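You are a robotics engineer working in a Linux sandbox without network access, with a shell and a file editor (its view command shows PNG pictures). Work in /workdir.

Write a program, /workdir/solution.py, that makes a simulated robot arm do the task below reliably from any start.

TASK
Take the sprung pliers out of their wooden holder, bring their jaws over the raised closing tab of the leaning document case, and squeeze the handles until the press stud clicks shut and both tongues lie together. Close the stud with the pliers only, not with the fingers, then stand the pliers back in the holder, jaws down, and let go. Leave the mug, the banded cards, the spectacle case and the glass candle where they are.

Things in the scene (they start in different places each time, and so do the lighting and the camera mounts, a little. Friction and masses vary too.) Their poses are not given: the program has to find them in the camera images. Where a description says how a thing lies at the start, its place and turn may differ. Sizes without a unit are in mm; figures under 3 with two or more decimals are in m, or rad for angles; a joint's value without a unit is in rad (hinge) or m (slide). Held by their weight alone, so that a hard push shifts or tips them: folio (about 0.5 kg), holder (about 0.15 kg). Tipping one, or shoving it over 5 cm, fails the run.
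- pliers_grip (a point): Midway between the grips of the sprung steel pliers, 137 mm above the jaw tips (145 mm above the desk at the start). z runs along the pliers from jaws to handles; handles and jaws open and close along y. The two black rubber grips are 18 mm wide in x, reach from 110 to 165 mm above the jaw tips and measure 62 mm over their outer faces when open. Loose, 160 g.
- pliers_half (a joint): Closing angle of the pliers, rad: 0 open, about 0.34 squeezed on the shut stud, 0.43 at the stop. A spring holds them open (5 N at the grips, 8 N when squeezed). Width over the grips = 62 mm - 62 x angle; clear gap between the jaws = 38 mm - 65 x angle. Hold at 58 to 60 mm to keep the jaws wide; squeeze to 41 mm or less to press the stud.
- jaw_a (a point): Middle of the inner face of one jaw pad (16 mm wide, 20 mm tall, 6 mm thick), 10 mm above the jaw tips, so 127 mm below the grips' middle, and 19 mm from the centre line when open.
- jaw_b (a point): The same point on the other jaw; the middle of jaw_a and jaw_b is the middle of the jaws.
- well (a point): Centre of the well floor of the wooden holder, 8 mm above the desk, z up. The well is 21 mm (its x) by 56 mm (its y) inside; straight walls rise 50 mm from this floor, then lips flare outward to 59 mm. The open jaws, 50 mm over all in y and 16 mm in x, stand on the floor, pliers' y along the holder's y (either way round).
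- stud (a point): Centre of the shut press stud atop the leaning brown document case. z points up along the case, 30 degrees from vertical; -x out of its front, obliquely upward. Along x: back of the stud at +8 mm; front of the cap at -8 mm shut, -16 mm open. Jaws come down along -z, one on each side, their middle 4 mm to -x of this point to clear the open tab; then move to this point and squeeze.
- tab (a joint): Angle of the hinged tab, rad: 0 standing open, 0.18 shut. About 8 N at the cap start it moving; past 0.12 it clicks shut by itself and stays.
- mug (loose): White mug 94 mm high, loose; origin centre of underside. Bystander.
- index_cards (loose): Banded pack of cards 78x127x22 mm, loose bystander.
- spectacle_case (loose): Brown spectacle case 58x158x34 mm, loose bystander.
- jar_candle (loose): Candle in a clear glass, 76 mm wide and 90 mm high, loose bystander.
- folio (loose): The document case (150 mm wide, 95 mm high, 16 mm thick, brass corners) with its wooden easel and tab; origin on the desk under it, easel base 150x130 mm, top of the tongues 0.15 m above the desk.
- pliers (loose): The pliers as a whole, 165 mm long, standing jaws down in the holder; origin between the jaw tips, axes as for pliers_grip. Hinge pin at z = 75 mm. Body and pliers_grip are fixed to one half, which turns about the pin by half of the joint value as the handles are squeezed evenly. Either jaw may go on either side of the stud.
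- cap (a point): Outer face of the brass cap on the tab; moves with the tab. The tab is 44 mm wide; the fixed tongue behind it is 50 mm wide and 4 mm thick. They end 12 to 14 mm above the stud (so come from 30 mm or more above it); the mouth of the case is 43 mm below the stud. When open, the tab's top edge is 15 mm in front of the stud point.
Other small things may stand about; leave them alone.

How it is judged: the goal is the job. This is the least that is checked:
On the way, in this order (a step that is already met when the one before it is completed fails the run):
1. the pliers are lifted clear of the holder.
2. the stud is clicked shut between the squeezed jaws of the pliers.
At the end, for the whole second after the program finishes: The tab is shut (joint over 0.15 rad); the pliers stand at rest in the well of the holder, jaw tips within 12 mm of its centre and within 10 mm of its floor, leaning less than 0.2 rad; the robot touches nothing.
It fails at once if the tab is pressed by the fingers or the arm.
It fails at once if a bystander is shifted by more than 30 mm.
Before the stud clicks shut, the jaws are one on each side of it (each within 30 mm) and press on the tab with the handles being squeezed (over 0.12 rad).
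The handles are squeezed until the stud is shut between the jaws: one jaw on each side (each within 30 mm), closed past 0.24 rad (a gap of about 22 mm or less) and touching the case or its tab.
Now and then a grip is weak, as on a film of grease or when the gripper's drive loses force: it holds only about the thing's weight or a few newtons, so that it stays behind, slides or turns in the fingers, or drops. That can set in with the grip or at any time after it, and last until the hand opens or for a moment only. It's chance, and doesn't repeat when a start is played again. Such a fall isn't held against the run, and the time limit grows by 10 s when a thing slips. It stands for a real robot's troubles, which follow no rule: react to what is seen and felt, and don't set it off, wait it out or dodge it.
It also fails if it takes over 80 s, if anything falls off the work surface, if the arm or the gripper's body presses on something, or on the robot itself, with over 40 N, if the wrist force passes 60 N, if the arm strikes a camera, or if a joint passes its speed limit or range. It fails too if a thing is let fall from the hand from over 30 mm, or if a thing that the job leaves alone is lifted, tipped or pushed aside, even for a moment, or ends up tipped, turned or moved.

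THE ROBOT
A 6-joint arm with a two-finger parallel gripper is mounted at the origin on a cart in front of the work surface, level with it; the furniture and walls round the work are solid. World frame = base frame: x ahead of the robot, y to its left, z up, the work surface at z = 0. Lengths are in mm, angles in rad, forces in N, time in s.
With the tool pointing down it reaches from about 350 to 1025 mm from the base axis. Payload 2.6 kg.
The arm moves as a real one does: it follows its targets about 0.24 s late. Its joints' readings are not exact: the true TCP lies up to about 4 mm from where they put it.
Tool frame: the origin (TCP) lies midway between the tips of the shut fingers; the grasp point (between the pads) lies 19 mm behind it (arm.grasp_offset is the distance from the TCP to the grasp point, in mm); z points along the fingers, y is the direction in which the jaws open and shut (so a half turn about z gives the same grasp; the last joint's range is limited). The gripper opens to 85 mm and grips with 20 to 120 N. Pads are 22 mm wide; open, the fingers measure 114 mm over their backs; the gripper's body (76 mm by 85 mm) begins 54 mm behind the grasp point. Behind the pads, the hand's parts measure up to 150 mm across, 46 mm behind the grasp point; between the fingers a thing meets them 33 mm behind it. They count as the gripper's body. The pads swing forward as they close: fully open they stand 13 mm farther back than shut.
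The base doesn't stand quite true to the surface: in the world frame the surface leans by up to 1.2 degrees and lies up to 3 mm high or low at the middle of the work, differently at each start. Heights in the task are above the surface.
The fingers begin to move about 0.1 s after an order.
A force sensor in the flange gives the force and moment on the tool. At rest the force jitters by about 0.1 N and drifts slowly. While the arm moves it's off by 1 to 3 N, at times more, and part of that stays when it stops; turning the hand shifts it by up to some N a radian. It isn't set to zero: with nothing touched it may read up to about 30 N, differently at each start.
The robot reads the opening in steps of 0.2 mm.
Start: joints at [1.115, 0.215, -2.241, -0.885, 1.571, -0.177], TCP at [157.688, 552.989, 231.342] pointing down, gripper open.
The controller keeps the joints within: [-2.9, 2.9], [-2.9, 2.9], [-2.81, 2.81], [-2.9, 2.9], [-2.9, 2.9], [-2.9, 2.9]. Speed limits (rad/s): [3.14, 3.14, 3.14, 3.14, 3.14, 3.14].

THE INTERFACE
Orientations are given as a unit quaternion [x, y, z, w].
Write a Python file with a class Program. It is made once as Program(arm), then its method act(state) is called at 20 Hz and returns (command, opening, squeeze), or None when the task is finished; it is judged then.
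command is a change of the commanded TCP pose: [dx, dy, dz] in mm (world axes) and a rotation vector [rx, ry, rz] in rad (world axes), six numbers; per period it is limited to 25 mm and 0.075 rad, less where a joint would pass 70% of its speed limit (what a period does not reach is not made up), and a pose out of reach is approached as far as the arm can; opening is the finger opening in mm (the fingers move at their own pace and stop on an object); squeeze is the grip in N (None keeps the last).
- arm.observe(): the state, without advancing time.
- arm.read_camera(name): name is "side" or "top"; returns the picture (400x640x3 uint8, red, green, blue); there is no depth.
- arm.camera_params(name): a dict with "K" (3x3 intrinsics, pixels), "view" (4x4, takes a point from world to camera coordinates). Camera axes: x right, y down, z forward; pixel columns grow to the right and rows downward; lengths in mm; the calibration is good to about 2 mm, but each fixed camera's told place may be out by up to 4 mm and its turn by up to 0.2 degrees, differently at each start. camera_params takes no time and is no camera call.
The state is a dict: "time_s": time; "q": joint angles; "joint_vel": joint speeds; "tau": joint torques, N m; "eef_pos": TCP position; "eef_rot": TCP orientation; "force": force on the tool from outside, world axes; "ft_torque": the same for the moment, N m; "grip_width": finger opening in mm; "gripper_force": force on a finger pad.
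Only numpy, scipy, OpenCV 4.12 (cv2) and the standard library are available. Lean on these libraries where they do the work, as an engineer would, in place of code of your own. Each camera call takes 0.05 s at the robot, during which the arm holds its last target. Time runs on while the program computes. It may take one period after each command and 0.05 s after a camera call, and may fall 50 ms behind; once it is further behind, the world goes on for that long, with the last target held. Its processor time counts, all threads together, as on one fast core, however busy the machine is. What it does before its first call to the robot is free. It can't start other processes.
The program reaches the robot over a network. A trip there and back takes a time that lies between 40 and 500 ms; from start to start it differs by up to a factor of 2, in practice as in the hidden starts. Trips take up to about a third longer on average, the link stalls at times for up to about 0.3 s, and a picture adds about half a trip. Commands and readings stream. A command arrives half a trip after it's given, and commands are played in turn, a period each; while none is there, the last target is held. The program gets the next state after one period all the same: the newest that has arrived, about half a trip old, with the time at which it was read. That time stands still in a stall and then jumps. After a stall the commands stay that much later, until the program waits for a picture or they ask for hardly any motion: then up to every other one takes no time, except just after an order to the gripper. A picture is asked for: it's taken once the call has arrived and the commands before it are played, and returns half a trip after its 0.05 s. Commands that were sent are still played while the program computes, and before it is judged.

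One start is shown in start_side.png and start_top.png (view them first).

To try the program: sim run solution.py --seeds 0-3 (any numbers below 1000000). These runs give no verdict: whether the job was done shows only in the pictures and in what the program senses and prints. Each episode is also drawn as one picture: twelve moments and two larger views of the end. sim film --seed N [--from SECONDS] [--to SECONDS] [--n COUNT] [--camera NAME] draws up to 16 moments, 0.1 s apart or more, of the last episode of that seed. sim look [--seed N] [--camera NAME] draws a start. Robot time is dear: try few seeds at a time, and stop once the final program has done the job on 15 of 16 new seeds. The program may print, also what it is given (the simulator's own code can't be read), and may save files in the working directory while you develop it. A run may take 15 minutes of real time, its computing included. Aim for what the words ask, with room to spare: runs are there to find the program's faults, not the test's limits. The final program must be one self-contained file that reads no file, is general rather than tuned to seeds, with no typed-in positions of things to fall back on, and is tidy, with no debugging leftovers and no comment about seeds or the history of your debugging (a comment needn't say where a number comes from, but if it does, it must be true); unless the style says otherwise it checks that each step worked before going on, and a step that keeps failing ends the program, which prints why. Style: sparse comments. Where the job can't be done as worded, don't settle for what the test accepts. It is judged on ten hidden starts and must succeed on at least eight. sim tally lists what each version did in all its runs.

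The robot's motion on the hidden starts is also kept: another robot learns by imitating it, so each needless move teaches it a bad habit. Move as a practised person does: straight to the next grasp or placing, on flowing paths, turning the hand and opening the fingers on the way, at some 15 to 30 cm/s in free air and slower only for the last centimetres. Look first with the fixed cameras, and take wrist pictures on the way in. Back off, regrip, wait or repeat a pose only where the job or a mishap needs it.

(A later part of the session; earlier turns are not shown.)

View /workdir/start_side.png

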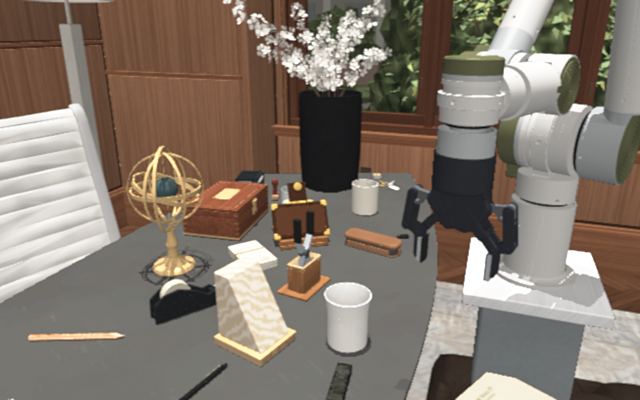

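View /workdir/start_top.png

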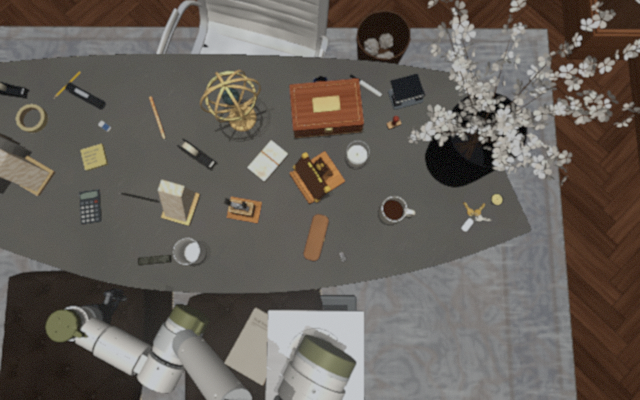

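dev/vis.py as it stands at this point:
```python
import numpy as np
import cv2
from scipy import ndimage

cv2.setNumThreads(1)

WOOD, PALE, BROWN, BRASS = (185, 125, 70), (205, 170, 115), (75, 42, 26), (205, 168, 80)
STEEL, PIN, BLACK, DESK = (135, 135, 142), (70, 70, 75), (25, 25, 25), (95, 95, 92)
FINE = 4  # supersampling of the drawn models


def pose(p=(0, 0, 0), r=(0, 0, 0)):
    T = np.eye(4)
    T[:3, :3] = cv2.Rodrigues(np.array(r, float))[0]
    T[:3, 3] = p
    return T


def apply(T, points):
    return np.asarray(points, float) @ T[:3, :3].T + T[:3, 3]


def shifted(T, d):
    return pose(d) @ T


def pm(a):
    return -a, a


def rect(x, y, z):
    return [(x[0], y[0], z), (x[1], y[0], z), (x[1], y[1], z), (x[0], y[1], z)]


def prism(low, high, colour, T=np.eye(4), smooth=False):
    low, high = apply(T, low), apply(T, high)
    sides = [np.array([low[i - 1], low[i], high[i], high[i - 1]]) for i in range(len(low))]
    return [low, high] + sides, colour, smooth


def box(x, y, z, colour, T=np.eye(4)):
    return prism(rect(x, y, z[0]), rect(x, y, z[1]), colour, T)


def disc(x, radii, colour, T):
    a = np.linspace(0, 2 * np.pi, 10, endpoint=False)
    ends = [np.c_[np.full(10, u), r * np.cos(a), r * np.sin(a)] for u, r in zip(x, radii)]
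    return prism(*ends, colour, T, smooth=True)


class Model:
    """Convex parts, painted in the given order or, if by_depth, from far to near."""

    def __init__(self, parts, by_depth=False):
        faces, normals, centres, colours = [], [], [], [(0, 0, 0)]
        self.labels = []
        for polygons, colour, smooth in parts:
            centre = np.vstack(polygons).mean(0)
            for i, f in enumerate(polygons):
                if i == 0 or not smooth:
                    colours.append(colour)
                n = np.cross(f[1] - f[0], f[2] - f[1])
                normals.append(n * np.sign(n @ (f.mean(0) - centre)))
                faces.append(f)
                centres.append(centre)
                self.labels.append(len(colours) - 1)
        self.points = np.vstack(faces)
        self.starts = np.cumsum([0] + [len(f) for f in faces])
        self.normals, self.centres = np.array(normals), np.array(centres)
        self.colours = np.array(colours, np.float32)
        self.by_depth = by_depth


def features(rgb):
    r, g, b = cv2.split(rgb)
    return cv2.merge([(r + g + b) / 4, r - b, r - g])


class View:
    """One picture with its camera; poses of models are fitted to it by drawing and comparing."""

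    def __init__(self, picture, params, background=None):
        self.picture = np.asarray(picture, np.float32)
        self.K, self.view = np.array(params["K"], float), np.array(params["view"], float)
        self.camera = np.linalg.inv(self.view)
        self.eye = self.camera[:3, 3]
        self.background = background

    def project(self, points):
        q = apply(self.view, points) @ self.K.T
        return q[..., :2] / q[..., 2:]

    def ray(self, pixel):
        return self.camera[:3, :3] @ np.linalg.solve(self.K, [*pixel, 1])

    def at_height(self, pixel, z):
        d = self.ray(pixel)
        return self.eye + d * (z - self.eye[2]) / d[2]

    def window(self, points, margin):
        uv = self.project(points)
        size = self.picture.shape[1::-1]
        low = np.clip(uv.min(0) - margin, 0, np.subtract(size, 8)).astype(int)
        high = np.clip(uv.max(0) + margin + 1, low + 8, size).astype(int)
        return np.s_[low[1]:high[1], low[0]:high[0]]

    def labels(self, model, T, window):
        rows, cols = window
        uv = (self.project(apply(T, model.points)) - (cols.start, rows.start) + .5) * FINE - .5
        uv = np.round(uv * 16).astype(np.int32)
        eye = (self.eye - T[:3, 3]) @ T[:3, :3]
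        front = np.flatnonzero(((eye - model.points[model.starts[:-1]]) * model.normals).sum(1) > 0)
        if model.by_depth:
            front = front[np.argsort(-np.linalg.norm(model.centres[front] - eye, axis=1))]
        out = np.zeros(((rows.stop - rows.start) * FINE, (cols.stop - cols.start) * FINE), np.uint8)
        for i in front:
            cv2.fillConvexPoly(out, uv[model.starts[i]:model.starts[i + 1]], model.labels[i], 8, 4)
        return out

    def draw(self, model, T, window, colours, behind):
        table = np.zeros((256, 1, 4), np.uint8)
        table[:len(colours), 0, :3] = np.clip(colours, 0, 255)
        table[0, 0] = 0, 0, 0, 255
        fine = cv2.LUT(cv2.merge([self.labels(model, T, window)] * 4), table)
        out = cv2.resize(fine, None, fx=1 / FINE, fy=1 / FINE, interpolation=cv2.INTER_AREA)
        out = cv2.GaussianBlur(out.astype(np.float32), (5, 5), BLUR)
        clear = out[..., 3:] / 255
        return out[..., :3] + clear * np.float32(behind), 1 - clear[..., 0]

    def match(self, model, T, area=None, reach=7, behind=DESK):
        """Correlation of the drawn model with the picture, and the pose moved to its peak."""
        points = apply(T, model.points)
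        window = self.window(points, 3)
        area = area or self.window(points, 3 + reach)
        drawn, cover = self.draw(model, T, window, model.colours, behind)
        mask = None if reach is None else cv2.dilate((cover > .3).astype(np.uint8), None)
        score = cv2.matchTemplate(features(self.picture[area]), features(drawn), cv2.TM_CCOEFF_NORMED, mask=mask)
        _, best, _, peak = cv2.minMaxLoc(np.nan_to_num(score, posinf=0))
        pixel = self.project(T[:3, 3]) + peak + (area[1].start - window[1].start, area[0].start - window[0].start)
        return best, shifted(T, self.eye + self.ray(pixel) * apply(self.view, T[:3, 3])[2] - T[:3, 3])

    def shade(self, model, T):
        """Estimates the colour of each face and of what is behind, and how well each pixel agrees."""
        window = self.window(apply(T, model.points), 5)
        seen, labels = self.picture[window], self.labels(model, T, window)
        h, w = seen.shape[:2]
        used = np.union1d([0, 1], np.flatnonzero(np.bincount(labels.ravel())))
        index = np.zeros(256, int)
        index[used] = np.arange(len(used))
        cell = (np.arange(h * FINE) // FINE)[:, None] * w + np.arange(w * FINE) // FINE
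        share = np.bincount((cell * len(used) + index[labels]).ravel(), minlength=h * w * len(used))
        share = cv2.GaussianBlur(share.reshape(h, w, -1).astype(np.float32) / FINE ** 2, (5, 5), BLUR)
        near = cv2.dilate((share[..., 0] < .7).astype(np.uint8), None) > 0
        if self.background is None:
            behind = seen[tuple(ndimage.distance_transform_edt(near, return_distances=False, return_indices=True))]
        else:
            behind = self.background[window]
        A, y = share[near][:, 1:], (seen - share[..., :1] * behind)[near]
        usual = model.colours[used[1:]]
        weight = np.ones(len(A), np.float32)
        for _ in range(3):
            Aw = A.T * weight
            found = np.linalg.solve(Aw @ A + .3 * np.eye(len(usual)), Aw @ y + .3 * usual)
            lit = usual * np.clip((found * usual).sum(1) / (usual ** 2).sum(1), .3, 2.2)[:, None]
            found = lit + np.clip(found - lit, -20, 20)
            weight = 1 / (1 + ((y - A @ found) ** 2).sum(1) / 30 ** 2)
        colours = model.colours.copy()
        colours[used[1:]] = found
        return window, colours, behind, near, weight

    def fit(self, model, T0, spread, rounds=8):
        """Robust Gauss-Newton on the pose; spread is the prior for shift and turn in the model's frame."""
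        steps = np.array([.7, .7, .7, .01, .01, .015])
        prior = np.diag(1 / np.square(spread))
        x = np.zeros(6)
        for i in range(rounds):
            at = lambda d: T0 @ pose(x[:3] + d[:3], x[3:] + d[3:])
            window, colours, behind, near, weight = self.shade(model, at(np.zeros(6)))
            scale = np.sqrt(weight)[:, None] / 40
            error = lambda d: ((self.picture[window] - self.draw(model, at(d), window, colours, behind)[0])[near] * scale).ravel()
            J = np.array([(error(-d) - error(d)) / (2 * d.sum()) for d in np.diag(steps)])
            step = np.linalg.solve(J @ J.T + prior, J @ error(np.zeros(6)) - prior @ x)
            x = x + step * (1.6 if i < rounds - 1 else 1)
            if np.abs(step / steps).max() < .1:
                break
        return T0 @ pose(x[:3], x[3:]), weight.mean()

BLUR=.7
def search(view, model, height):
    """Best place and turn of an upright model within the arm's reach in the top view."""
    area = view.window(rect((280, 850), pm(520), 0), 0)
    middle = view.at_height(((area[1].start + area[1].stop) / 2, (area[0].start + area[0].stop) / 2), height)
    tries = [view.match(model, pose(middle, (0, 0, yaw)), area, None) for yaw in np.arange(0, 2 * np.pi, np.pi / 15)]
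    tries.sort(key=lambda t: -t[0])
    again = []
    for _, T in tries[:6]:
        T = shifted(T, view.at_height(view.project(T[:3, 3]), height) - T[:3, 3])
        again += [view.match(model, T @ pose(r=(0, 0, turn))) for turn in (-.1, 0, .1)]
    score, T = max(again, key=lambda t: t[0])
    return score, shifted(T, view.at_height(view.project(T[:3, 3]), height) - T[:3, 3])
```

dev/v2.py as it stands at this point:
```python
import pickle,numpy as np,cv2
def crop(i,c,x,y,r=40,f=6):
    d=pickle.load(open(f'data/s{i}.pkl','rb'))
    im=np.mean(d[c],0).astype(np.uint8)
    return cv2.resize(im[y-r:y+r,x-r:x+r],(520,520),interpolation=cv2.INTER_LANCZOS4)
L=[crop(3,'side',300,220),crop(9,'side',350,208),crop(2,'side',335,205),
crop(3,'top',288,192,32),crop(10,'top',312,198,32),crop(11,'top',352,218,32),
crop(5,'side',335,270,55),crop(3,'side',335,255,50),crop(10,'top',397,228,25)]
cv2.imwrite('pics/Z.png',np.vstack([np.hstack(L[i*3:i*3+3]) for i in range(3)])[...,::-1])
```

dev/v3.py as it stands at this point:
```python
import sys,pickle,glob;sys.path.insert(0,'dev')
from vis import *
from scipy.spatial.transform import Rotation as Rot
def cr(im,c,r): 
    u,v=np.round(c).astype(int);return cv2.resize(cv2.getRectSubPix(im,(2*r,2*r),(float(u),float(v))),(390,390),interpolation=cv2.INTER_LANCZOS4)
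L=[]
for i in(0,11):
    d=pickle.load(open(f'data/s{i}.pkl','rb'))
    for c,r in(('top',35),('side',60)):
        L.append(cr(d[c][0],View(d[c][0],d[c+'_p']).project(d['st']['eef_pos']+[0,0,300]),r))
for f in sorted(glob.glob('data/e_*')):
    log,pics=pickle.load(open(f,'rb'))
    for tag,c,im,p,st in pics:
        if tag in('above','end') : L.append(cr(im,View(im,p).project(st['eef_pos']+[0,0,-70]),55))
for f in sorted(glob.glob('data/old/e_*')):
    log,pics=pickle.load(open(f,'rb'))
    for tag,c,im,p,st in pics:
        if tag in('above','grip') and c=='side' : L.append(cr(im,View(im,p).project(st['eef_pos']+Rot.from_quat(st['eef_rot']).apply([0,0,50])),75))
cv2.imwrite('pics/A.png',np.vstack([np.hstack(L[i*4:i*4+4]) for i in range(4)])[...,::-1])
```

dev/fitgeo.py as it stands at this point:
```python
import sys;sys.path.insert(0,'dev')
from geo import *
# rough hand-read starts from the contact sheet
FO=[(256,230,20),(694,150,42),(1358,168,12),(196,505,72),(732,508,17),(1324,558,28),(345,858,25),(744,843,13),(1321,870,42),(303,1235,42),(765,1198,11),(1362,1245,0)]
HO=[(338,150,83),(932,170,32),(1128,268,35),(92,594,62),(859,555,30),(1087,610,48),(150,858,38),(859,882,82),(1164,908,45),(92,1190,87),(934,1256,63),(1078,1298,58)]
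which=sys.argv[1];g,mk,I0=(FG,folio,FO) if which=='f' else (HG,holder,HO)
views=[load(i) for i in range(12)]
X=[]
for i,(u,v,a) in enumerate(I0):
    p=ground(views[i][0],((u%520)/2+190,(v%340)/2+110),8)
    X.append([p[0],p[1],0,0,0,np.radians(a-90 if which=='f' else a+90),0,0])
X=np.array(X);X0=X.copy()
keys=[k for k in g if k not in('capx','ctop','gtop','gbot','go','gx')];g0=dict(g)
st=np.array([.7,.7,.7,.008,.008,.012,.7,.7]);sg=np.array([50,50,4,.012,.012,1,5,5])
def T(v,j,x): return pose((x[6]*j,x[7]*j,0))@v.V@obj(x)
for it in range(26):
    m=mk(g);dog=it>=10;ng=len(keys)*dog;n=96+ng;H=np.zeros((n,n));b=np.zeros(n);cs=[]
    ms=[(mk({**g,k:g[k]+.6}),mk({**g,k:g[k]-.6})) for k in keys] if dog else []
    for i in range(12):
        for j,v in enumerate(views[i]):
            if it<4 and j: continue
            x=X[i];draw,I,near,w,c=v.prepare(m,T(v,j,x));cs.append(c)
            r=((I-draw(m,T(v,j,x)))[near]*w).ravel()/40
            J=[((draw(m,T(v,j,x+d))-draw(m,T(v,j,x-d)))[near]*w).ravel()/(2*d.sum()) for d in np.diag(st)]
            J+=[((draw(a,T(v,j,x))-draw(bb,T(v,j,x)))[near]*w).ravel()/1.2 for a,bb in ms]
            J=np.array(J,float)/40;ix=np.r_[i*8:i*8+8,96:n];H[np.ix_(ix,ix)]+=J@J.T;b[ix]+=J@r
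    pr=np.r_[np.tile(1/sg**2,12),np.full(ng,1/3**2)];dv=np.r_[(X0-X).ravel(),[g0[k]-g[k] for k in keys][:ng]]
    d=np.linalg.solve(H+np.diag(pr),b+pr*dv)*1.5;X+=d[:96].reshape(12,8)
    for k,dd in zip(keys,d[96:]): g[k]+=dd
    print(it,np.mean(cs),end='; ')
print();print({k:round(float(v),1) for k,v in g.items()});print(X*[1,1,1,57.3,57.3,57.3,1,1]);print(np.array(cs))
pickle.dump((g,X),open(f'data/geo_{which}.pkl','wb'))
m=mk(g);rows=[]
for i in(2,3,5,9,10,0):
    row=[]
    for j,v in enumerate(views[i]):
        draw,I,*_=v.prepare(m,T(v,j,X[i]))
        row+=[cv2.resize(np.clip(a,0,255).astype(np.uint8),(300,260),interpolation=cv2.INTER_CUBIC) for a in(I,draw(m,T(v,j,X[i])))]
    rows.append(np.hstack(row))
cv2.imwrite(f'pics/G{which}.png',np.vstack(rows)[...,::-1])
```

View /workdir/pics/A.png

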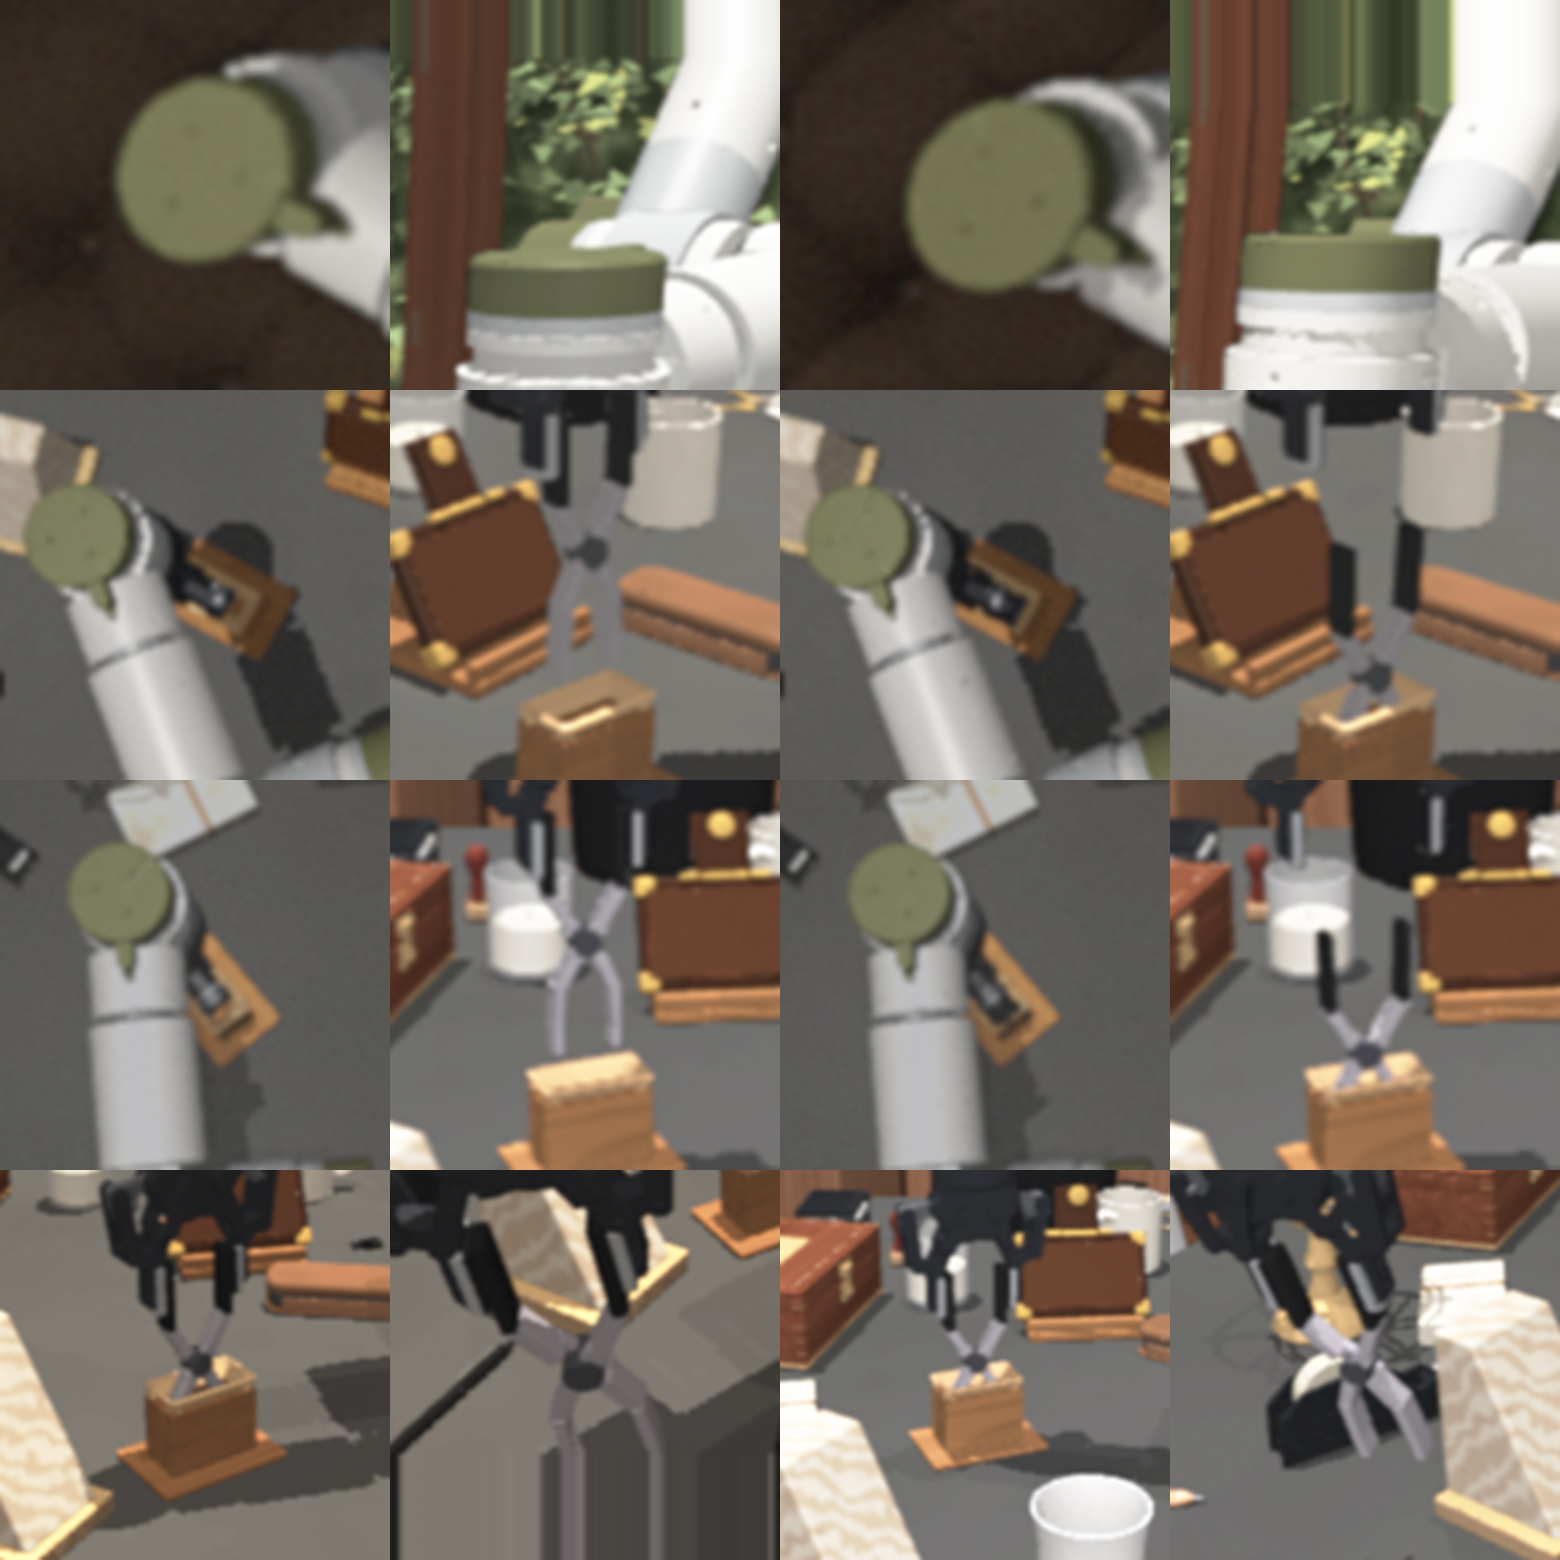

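```bash
cd /workdir; python3 - <<'E'
s=open('dev/vis.py').read()
s=s.replace('''def disc(x, radii, colour, T):
    a = np.linspace(0, 2 * np.pi, 10, endpoint=False)
    ends = [np.c_[np.full(10, u), r * np.cos(a), r * np.sin(a)] for u, r in zip(x, radii)]
    return prism(*ends, colour, T, smooth=True)''','''def disc(x, radii, colour, T, sides=10):
    a = np.linspace(0, 2 * np.pi, sides, endpoint=False)
    ends = [np.c_[np.full(sides, u), r * np.cos(a), r * np.sin(a)] for u, r in zip(x, radii)]
    return prism(*ends, colour, T, smooth=sides <= 10)''')
s=s.replace('''        if self.background is None:
            behind = seen[tuple(ndimage.distance_transform_edt(near, return_distances=False, return_indices=True))]
        else:
            behind = self.background[window]
''','''        outside = tuple(ndimage.distance_transform_edt(near, return_distances=False, return_indices=True))
        behind = seen[outside]
        if self.background is not None:
            before = self.background[window]
            behind = behind + before - before[outside]
''')
open('dev/vis.py','w').write(s)
E
cat > dev/fitgeo3.py <<'E'
import sys,pickle,time,glob;sys.path.insert(0,'dev')
from vis import *
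from scipy.spatial.transform import Rotation as Rot
np.set_printoptions(precision=2,suppress=True,linewidth=170)
GREEN,WHITE=(115,120,82),(190,190,190)
def hand(st): return pose(st['eef_pos'],Rot.from_quat(st['eef_rot']).as_rotvec())
def wrist(g):
    A=pose((0,0,-g['top']),(0,-np.pi/2,0))
    return Model([disc((g['h'],g['h']+8),(g['r2'],)*2,WHITE,A,20),disc((0,g['h']),(g['r'],g['r2']),GREEN,A,20)])
def pliers(g):
    P=[];a=.024
    for k in(-1,1):
        T=pose((0,0,75),(-k*a,0,0))@pose((0,0,-75))
        X=lambda w,o:(k*o-w,k*o+w);Y=lambda c,w:(k*c-w,k*c+w)
        P.append(prism(rect(X(8,0),Y(22,3),0),rect(X(8,0),Y(22,3),20),STEEL,T))
        P.append(prism(rect(X(g['jx'],0),Y(g['jy'],g['jw']),20),rect(X(g['jx'],0),Y(g['ky'],g['jw']),g['kz']),STEEL,T))
        P.append(prism(rect(X(g['ax'],0),Y(g['ky'],g['aw']),g['kz']),rect(X(g['ax'],0),Y(0,g['aw']),75),STEEL,T))
        P.append(prism(rect(X(g['hx'],0),Y(0,g['hw']),75),rect(X(g['hx'],0),Y(-g['hy'],g['hw']),110),STEEL,T))
        P.append(prism(rect(X(g['gx'],0),Y(-27,4),110),rect(X(g['gx'],0),Y(-27,4),124),BLACK,T))
    for k in(-1,1):P.append(disc((k*g['p0'],k*g['px']),(g['pr'],)*2,PIN,pose((0,0,75))))
    return Model(P,True)
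which=sys.argv[1];D=[]
if which=='w':
    g=dict(top=295,h=17,r=36,r2=36);mk=wrist;sg=np.array([4,4,4,.003,.003,.003]);off=np.zeros(3)
    for i in range(12):
        d=pickle.load(open(f'data/s{i}.pkl','rb'))
        for c in('top','side'):D.append((View(d[c][0],d[c+'_p']),hand(d['st'])))
else:
    g=dict(jx=7,jy=22,jw=3.5,ky=21,kz=42,ax=6.5,aw=5,hx=6.4,hw=5.3,hy=26,gx=8,p0=2,px=8.5,pr=9);mk=pliers;sg=np.array([4,4,4,.03,.03,.02])
    for f in glob.glob('data/e_*')+glob.glob('data/old/e_*'):
        log,pics=pickle.load(open(f,'rb'));bg={c:np.float32(im) for t,c,im,p,st in pics[:2]}
        for t,c,im,p,st in pics:
            if (t in('hover','out') and (c=='side' or 'old' not in f)) or (t=='above' and c=='side' and 'old' not in f):
                D.append((View(im,p,bg[c]),hand(st)@pose((0,0,140-18.7-4.8+1),(np.pi,0,0))))
m=mk(g);X=[]
for v,T in D:
    sc,T2=v.match(m,T,reach=6 if which=='w' else 3);X.append(np.r_[(T2-T)[:3,3]@T[:3,:3],0,0,0])
X=np.array(X);print(X[:,:3].T)
keys=list(g);g0=dict(g);st=np.array([.7,.7,.7,.008,.008,.012]);N=6*len(D)
for it in range(24):
    m=mk(g);dog=it>=6;ng=len(keys)*dog;n=N+ng;H=np.zeros((n,n));b=np.zeros(n);cs=[]
    ms=[(mk({**g,k:g[k]+.6}),mk({**g,k:g[k]-.6})) for k in keys] if dog else []
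    for i,(v,T0) in enumerate(D):
        T=lambda x:T0@pose(x[:3],x[3:])
        x=X[i];win,col,beh,near,w=v.shade(m,T(x));cs.append(w.mean());w=np.sqrt(w)[:,None];I=v.picture[win]
        draw=lambda m,T:v.draw(m,T,win,col,beh)[0]
        r=((I-draw(m,T(x)))[near]*w).ravel()/40
        J=[((draw(m,T(x+d))-draw(m,T(x-d)))[near]*w).ravel()/(2*d.sum()) for d in np.diag(st)]
        J+=[((draw(a,T(x))-draw(bb,T(x)))[near]*w).ravel()/1.2 for a,bb in ms]
        J=np.array(J,float)/40;ix=np.r_[i*6:i*6+6,N:n];H[np.ix_(ix,ix)]+=J@J.T;b[ix]+=J@r
    pr=np.r_[np.tile(1/sg**2,len(D)),np.full(ng,1/5**2)];dv=np.r_[-X.ravel(),[g0[k]-g[k] for k in keys][:ng]]
    d=np.linalg.solve(H+np.diag(pr),b+pr*dv)*1.5;X+=d[:N].reshape(-1,6)
    for k,dd in zip(keys,d[N:]): g[k]+=dd
print({k:round(float(v),1) for k,v in g.items()});print(np.c_[X*[1,1,1,57.3,57.3,57.3],cs],X[::2].mean(0),X[1::2].mean(0))
m=mk(g);L=[]
for (v,T0),x in list(zip(D,X))[:14]:
    T=T0@pose(x[:3],x[3:]);win,col,beh,near,w=v.shade(m,T)
    L+=[cv2.resize(np.clip(a,0,255).astype(np.uint8),(190,300),interpolation=cv2.INTER_CUBIC) for a in(v.picture[win],v.draw(m,T,win,col,beh)[0])]
L+=[L[0]*0]*(32-len(L))
cv2.imwrite(f'pics/G{which}.png',np.vstack([np.hstack(L[i*8:i*8+8]) for i in range(4)])[...,::-1])
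E
export OMP_NUM_THREADS=1; time (python3 dev/fitgeo3.py w > f.txt 2>&1 & python3 dev/fitgeo3.py p > h.txt 2>&1; wait); cat f.txt h.txt; rm f.txt h.txt
```

View /workdir/pics/Gp.png

View /workdir/pics/Gw.png

```text
[[ -5.02   2.1   -8.63   6.9  -11.06   2.01 -12.84   6.95 -14.02   2.62 -13.62  -1.8  -13.84   6.92 -13.79   6.55 -11.48   6.98  -8.79  -6.54 -13.71   6.71 -15.67
    6.6 ]
 [ 12.91   8.16  10.83   5.47  14.39   8.09   6.37   5.07  11.93   8.59  15.18  -8.15  13.15   5.08  12.09   4.98  11.43   5.49  20.04  -4.74  15.06   5.17   4.63
    5.17]
 [ -1.67  -7.94  -1.01   7.83  -1.42  -7.94  -0.19   7.66  -1.25  -7.62  -1.5    7.81  -1.04   7.73  -1.31   7.45  -1.37   7.62  -2.57  -7.66  -1.59   8.15  -0.05
    7.73]]
{'top': 290.0, 'h': 16.9, 'r': 34.3, 'r2': 38.0}
[[  3.93   4.9    6.01  -0.    -0.01  -0.     0.87]
 [  2.4   13.1  -12.19   0.18   0.37  -0.07   0.66]
 [  2.09   2.41   1.23  -0.32  -0.01   0.05   0.85]
 [ -0.58   5.46   6.25  -0.3   -0.68   0.09   0.88]
 [  0.87   5.26   1.23  -0.06  -0.13   0.06   0.83]
 [-10.8   17.68 -10.22   0.46   0.52  -0.09   0.63]
 [ -2.8    1.62   3.36   0.11   0.09  -0.     0.86]
 [ -5.16   6.41   4.69  -0.49  -0.93   0.01   0.87]
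 [ -4.27   4.76  -2.92  -0.21  -0.15   0.01   0.84]
 [-12.58  17.89 -12.08   0.06   0.57  -0.08   0.63]
 [ -5.35   5.93  -4.01  -0.02   0.     0.01   0.85]
 [ -0.68 -11.34   5.7    0.29  -0.65  -0.15   0.78]
 [ -4.2    4.58  -1.22  -0.17  -0.07  -0.03   0.84]
 [ -6.19   6.48   7.07  -0.55  -0.83   0.01   0.87]
 [ -6.39   6.51  -4.95  -0.39  -0.14  -0.     0.83]
 [ -2.89   4.99   6.13  -0.37  -0.95  -0.01   0.88]
 [ -3.38   3.46  -0.82  -0.06  -0.18   0.05   0.85]
 [  0.45   3.61   3.12  -0.22  -0.88   0.04   0.86]
 [ -0.46  10.25  -2.47  -0.11  -0.15  -0.03   0.85]
 [-17.35  -0.03 -10.3    0.02   0.71   0.06   0.47]
 [ -3.83   6.15  -4.29  -0.21  -0.2   -0.04   0.86]
 [ -0.92   4.25   7.47  -0.19  -0.83   0.05   0.88]
 [ -5.22   0.39  -2.01  -0.13   0.04   0.06   0.85]
 [  2.69   7.8    4.43  -0.27  -0.76   0.02   0.87]] [-2.42  4.69 -0.91 -0.   -0.    0.  ] [-4.3   6.36  0.01 -0.   -0.01 -0.  ]
[[-1.23 -2.98 -1.23 -2.98  0.   -3.06 -1.54 -3.07 -1.55 -1.04  0.3   0.3   0.25  2.18]
 [-2.46  0.32 -2.47  0.32 -0.   -8.46  1.72 -8.47  1.73  0.92 -0.03 -0.03 -0.11  0.66]
 [ 1.4  -0.13  1.4  -0.14 -0.    6.56 -0.97  6.57 -0.98 -3.96 -2.32 -2.32 -4.13 -4.04]]
{'jx': 8.0, 'jy': 21.8, 'jw': 3.0, 'ky': 19.6, 'kz': 45.6, 'ax': 7.3, 'aw': 3.9, 'hx': 7.2, 'hw': 4.0, 'hy': 27.3, 'gx': 6.0, 'p0': -2.6, 'px': 8.4, 'pr': 9.0}
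[[-2.23 -2.39 -0.03  0.25  2.34  0.6   0.86]
 [-2.51  5.17 -3.41 -1.83  0.47  1.25  0.71]
 [-2.93 -1.66 -0.21  0.33  2.43  0.08  0.84]
 [-2.95  6.04 -2.99 -0.71  0.39  1.57  0.71]
 [ 0.52  0.95 -2.22  0.85 -0.11  1.57  0.81]
 [-1.73 -4.68  1.28  2.4  -7.64 -1.81  0.62]
 [ 0.25  2.04 -1.94  1.28 -1.9  -1.35  0.85]
 [-2.18 -1.62  0.96  2.3  -7.19 -1.95  0.63]
 [ 1.39  1.43 -2.95 -0.11 -1.26 -0.93  0.85]
 [-3.21  3.1  -2.94  0.28 -0.6   2.    0.88]
 [ 2.28 -0.07 -2.56 -0.3  -0.98  1.44  0.8 ]
 [ 0.51  1.94 -2.74  0.84  0.2   1.39  0.79]
 [ 3.32 -2.31 -3.2   1.26 -0.72  0.19  0.86]
 [ 3.32 -3.29 -3.32  1.31 -0.42  0.51  0.84]] [ 0.37 -0.29 -1.87  0.01 -0.    0.  ] [-1.25  0.95 -1.88  0.01 -0.04  0.01]

real	0m5.701s
user	0m10.421s
sys	0m0.155s
```

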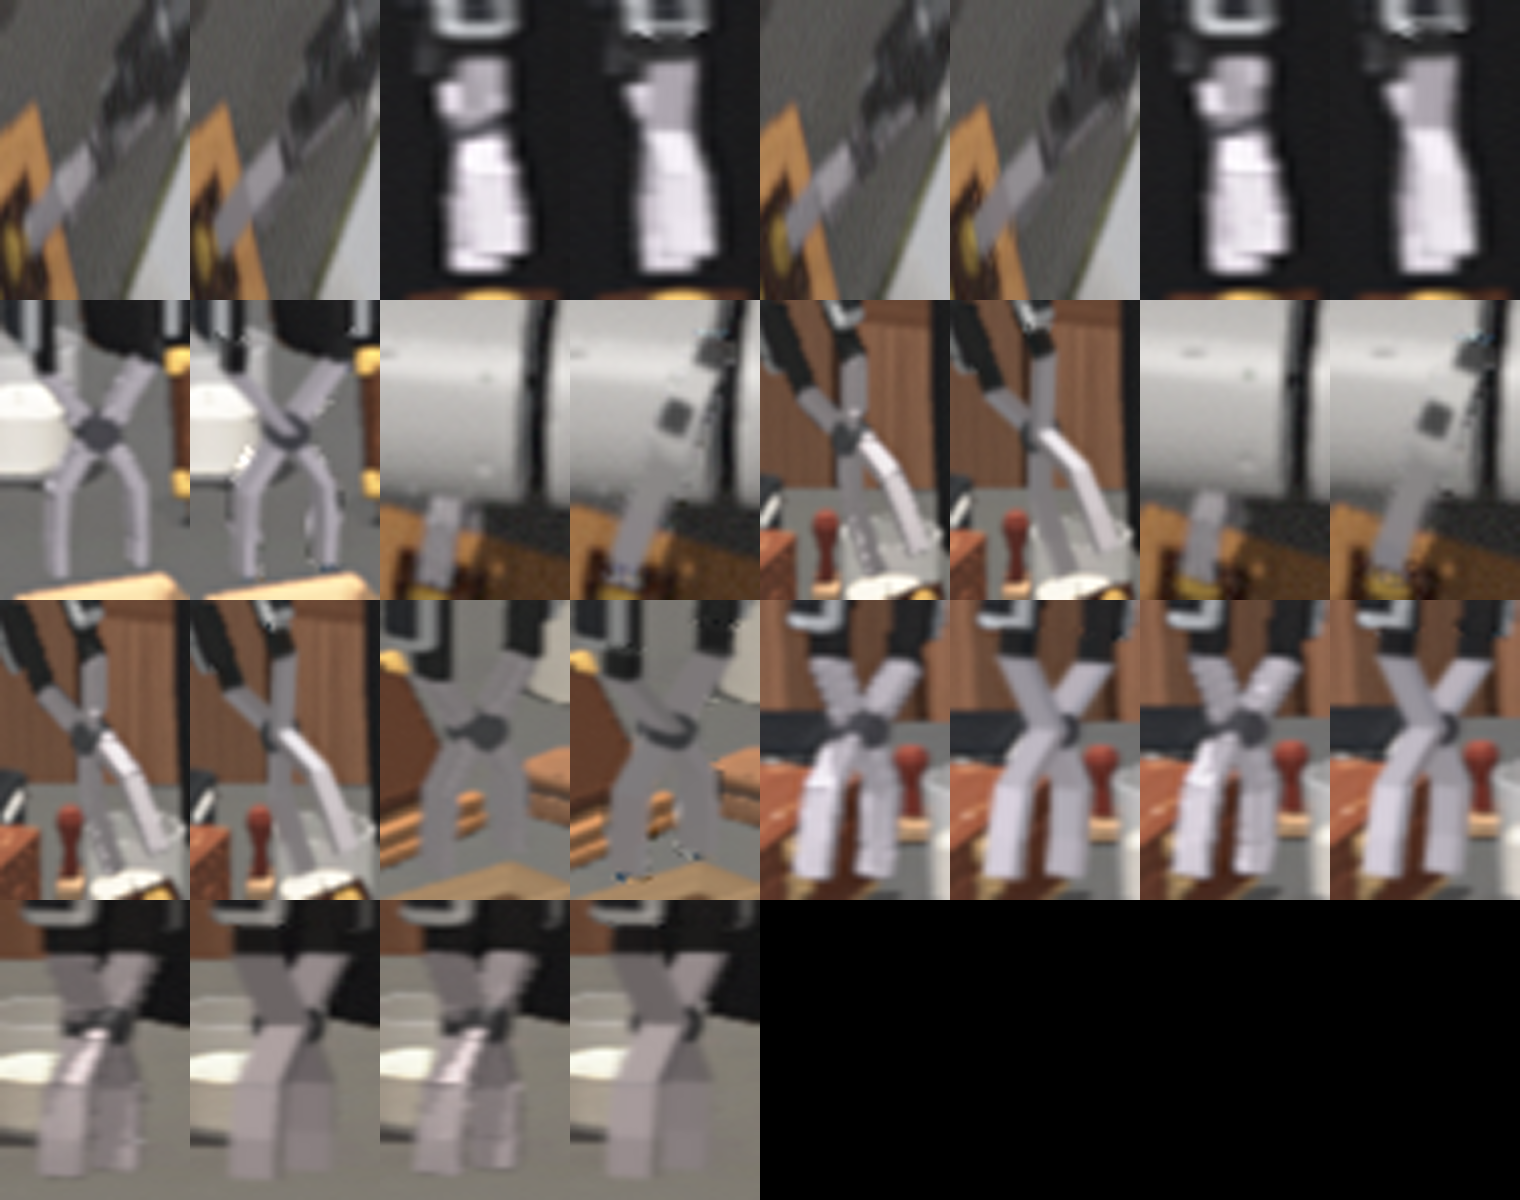

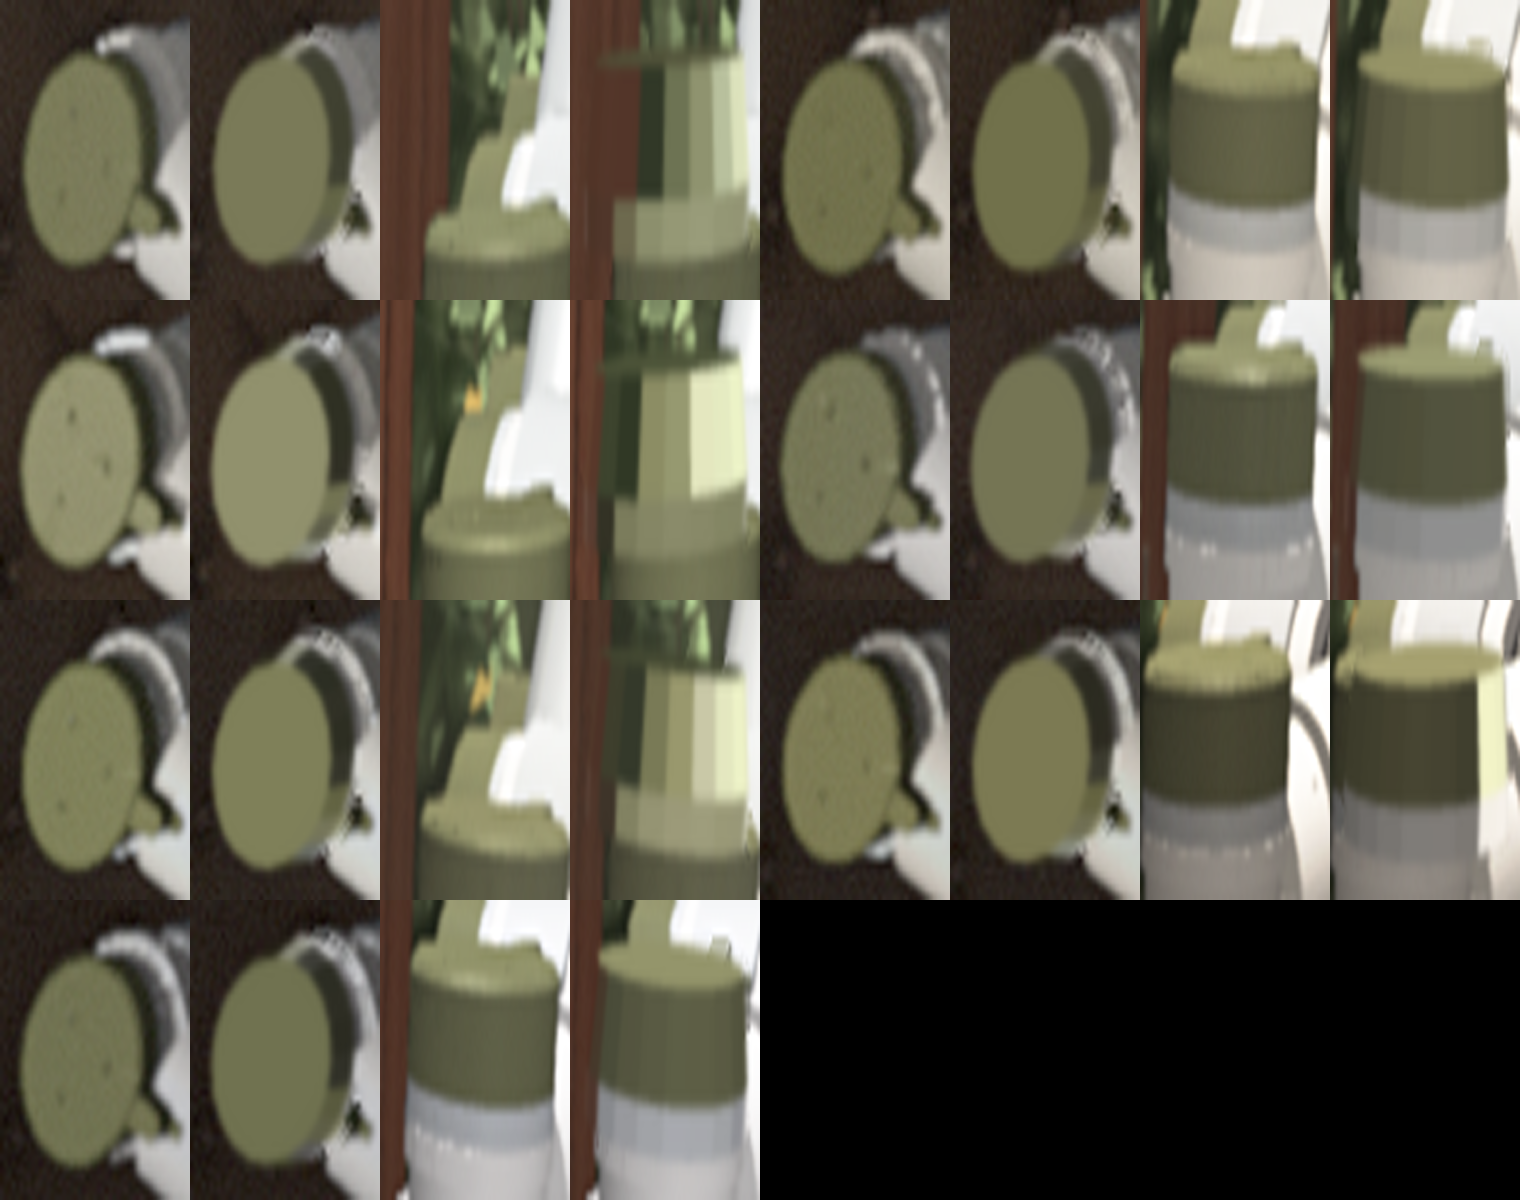

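```bash
cd /workdir; cat > dev/t4.py <<'E'
import sys,pickle,time,glob;sys.path.insert(0,'dev')
from vis import *
from scipy.spatial.transform import Rotation as Rot
np.set_printoptions(precision=1,suppress=True,linewidth=170)
GREEN,WHITE=(115,120,82),(190,190,190)
def hand(st): return pose(st['eef_pos'],Rot.from_quat(st['eef_rot']).as_rotvec())
A=pose(r=(0,-np.pi/2,0))
m=Model([disc((17,25),(37,37),WHITE,A,20),disc((0,17),(34.5,37),GREEN,A,20)])
def go(tag,im,p,st):
    v=View(im,p);T0=hand(st)@pose((0,0,-284));sc,T=v.match(m,T0,behind=(60,60,60));T,q=v.fit(m,T,(5,5,5,.003,.003,.003))
    d=v.at_height(v.project(T[:3,3]),T0[2,3])-T0[:3,3];print(tag,'%.2f %.2f'%(sc,q),T0[:3,3],'q1 %.2f q6 %.2f'%tuple(st['q'][[0,5]]),d[:2]);return d
D=[]
for i in range(12):
    d=pickle.load(open(f'data/s{i}.pkl','rb'));D.append(go(i,d['top'][0],d['top_p'],d['st']))
print(np.mean(D,0),np.std(D,0))
for f in glob.glob('data/e_*')+glob.glob('data/old/e_*'):
    log,pics=pickle.load(open(f,'rb'));print(f)
    for t,c,im,p,st in pics:
        if c=='top' and t in('start','pre','grip','hover','end'):
            try: go(t,im,p,st)
            except Exception as e: print(t,'fail')
E
python3 dev/t4.py
```

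```text
0 0.44 0.88 [157.6 552.9 508.5] q1 1.12 q6 -0.18 [5.7 2.2]
1 0.44 0.88 [157.  551.9 511.5] q1 1.12 q6 -0.18 [-0.2  4.6]
2 0.34 0.71 [157.1 551.9 511.6] q1 1.12 q6 -0.18 [1.8 8. ]
3 0.44 0.88 [157.3 551.9 511.6] q1 1.12 q6 -0.18 [ 0.9 -2.3]
4 0.41 0.74 [157.1 551.9 511.5] q1 1.12 q6 -0.18 [-3.3  7.7]
5 0.44 0.73 [157.1 551.9 511.6] q1 1.12 q6 -0.18 [0.5 7. ]
6 0.42 0.75 [157.7 553.2 514.1] q1 1.12 q6 -0.18 [-0.9  5.8]
7 0.39 0.87 [157.8 553.1 514.1] q1 1.12 q6 -0.18 [1.1 0.2]
8 0.43 0.73 [157.5 552.9 508.5] q1 1.12 q6 -0.18 [-0.7  7. ]
9 0.40 0.78 [157.7 553.2 514.2] q1 1.12 q6 -0.18 [7.1 4.9]
10 0.46 0.88 [157.7 553.2 514.1] q1 1.12 q6 -0.18 [2.5 2.1]
11 0.38 0.86 [157.8 553.1 514.1] q1 1.12 q6 -0.18 [-2.9 -0.4]
[ 0.9  3.9 -0. ] [2.9 3.3 0. ]
data/e_1799221846409.pkl
start 0.42 0.76 [157.7 553.2 514.2] q1 1.12 q6 -0.18 [-2.8  5.9]
pre 0.40 0.89 [520.8 171.1 483.6] q1 0.13 q6 0.98 [ 2.  -1.5]
grip 0.54 0.90 [520.7 171.6 415.2] q1 0.13 q6 0.98 [ 2.3 -2.1]
hover 0.41 0.74 [ 624.7 -376.7  517.3] q1 -0.67 q6 -1.16 [-5.4  7.7]
end 0.38 0.89 [520.7 171.6 493.3] q1 0.13 q6 0.98 [ 1.9 -1.5]
data/e_1799221845049.pkl
start 0.44 0.88 [157.3 551.9 511.6] q1 1.12 q6 -0.18 [ 0.9 -2.3]
pre 0.25 0.86 [399.  278.3 482.7] q1 0.40 q6 0.89 [ 2.7 -3.4]
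grip 0.28 0.78 [398.8 278.6 413.9] q1 0.40 q6 0.89 [3.9 1.3]
hover 0.45 0.85 [771.8  22.6 517.4] q1 -0.10 q6 -1.37 [ 2.2 -3. ]
end 0.26 0.80 [398.8 278.5 492.2] q1 0.40 q6 0.89 [ 1.3 -7.8]
data/old/e_1799221592706.pkl
start 0.42 0.76 [157.7 553.2 514.2] q1 1.12 q6 -0.18 [-2.8  5.9]
pre 0.40 0.89 [522.5 171.5 485.5] q1 0.13 q6 -2.16 [ 2.1 -1.8]
grip 0.47 0.88 [522.1 171.4 416.4] q1 0.13 q6 -2.16 [ 3.  -2.4]
hover 0.36 0.88 [618.4  80.1 543.5] q1 -0.01 q6 -2.90 [2.5 1. ]
end 0.39 0.72 [605.3 655.4 481.9] q1 0.70 q6 -0.92 [ -3.9 -14.7]
data/old/e_1799221591248.pkl
start 0.44 0.73 [157.1 551.9 511.6] q1 1.12 q6 -0.18 [0.2 7.1]
pre 0.37 0.82 [394.  349.  488.9] q1 0.53 q6 -1.88 [2.4 6.6]
grip 0.33 0.86 [393.9 348.9 420.1] q1 0.53 q6 -1.88 [ 2.  -0.5]
hover 0.32 0.86 [503.7 162.4 542.9] q1 0.15 q6 -2.90 [ 2.3 -0.1]
end 0.00 nan [394.9 807.2 487.6] q1 1.00 q6 -0.89 [16.6  1.9]
/workdir/dev/vis.py:187: RuntimeWarning: Mean of empty slice.
  return T0 @ pose(x[:3], x[3:]), weight.mean()
numpy/_core/_methods.py:144: RuntimeWarning: invalid value encountered in scalar divide
  ret = ret.dtype.type(ret / rcount)
```

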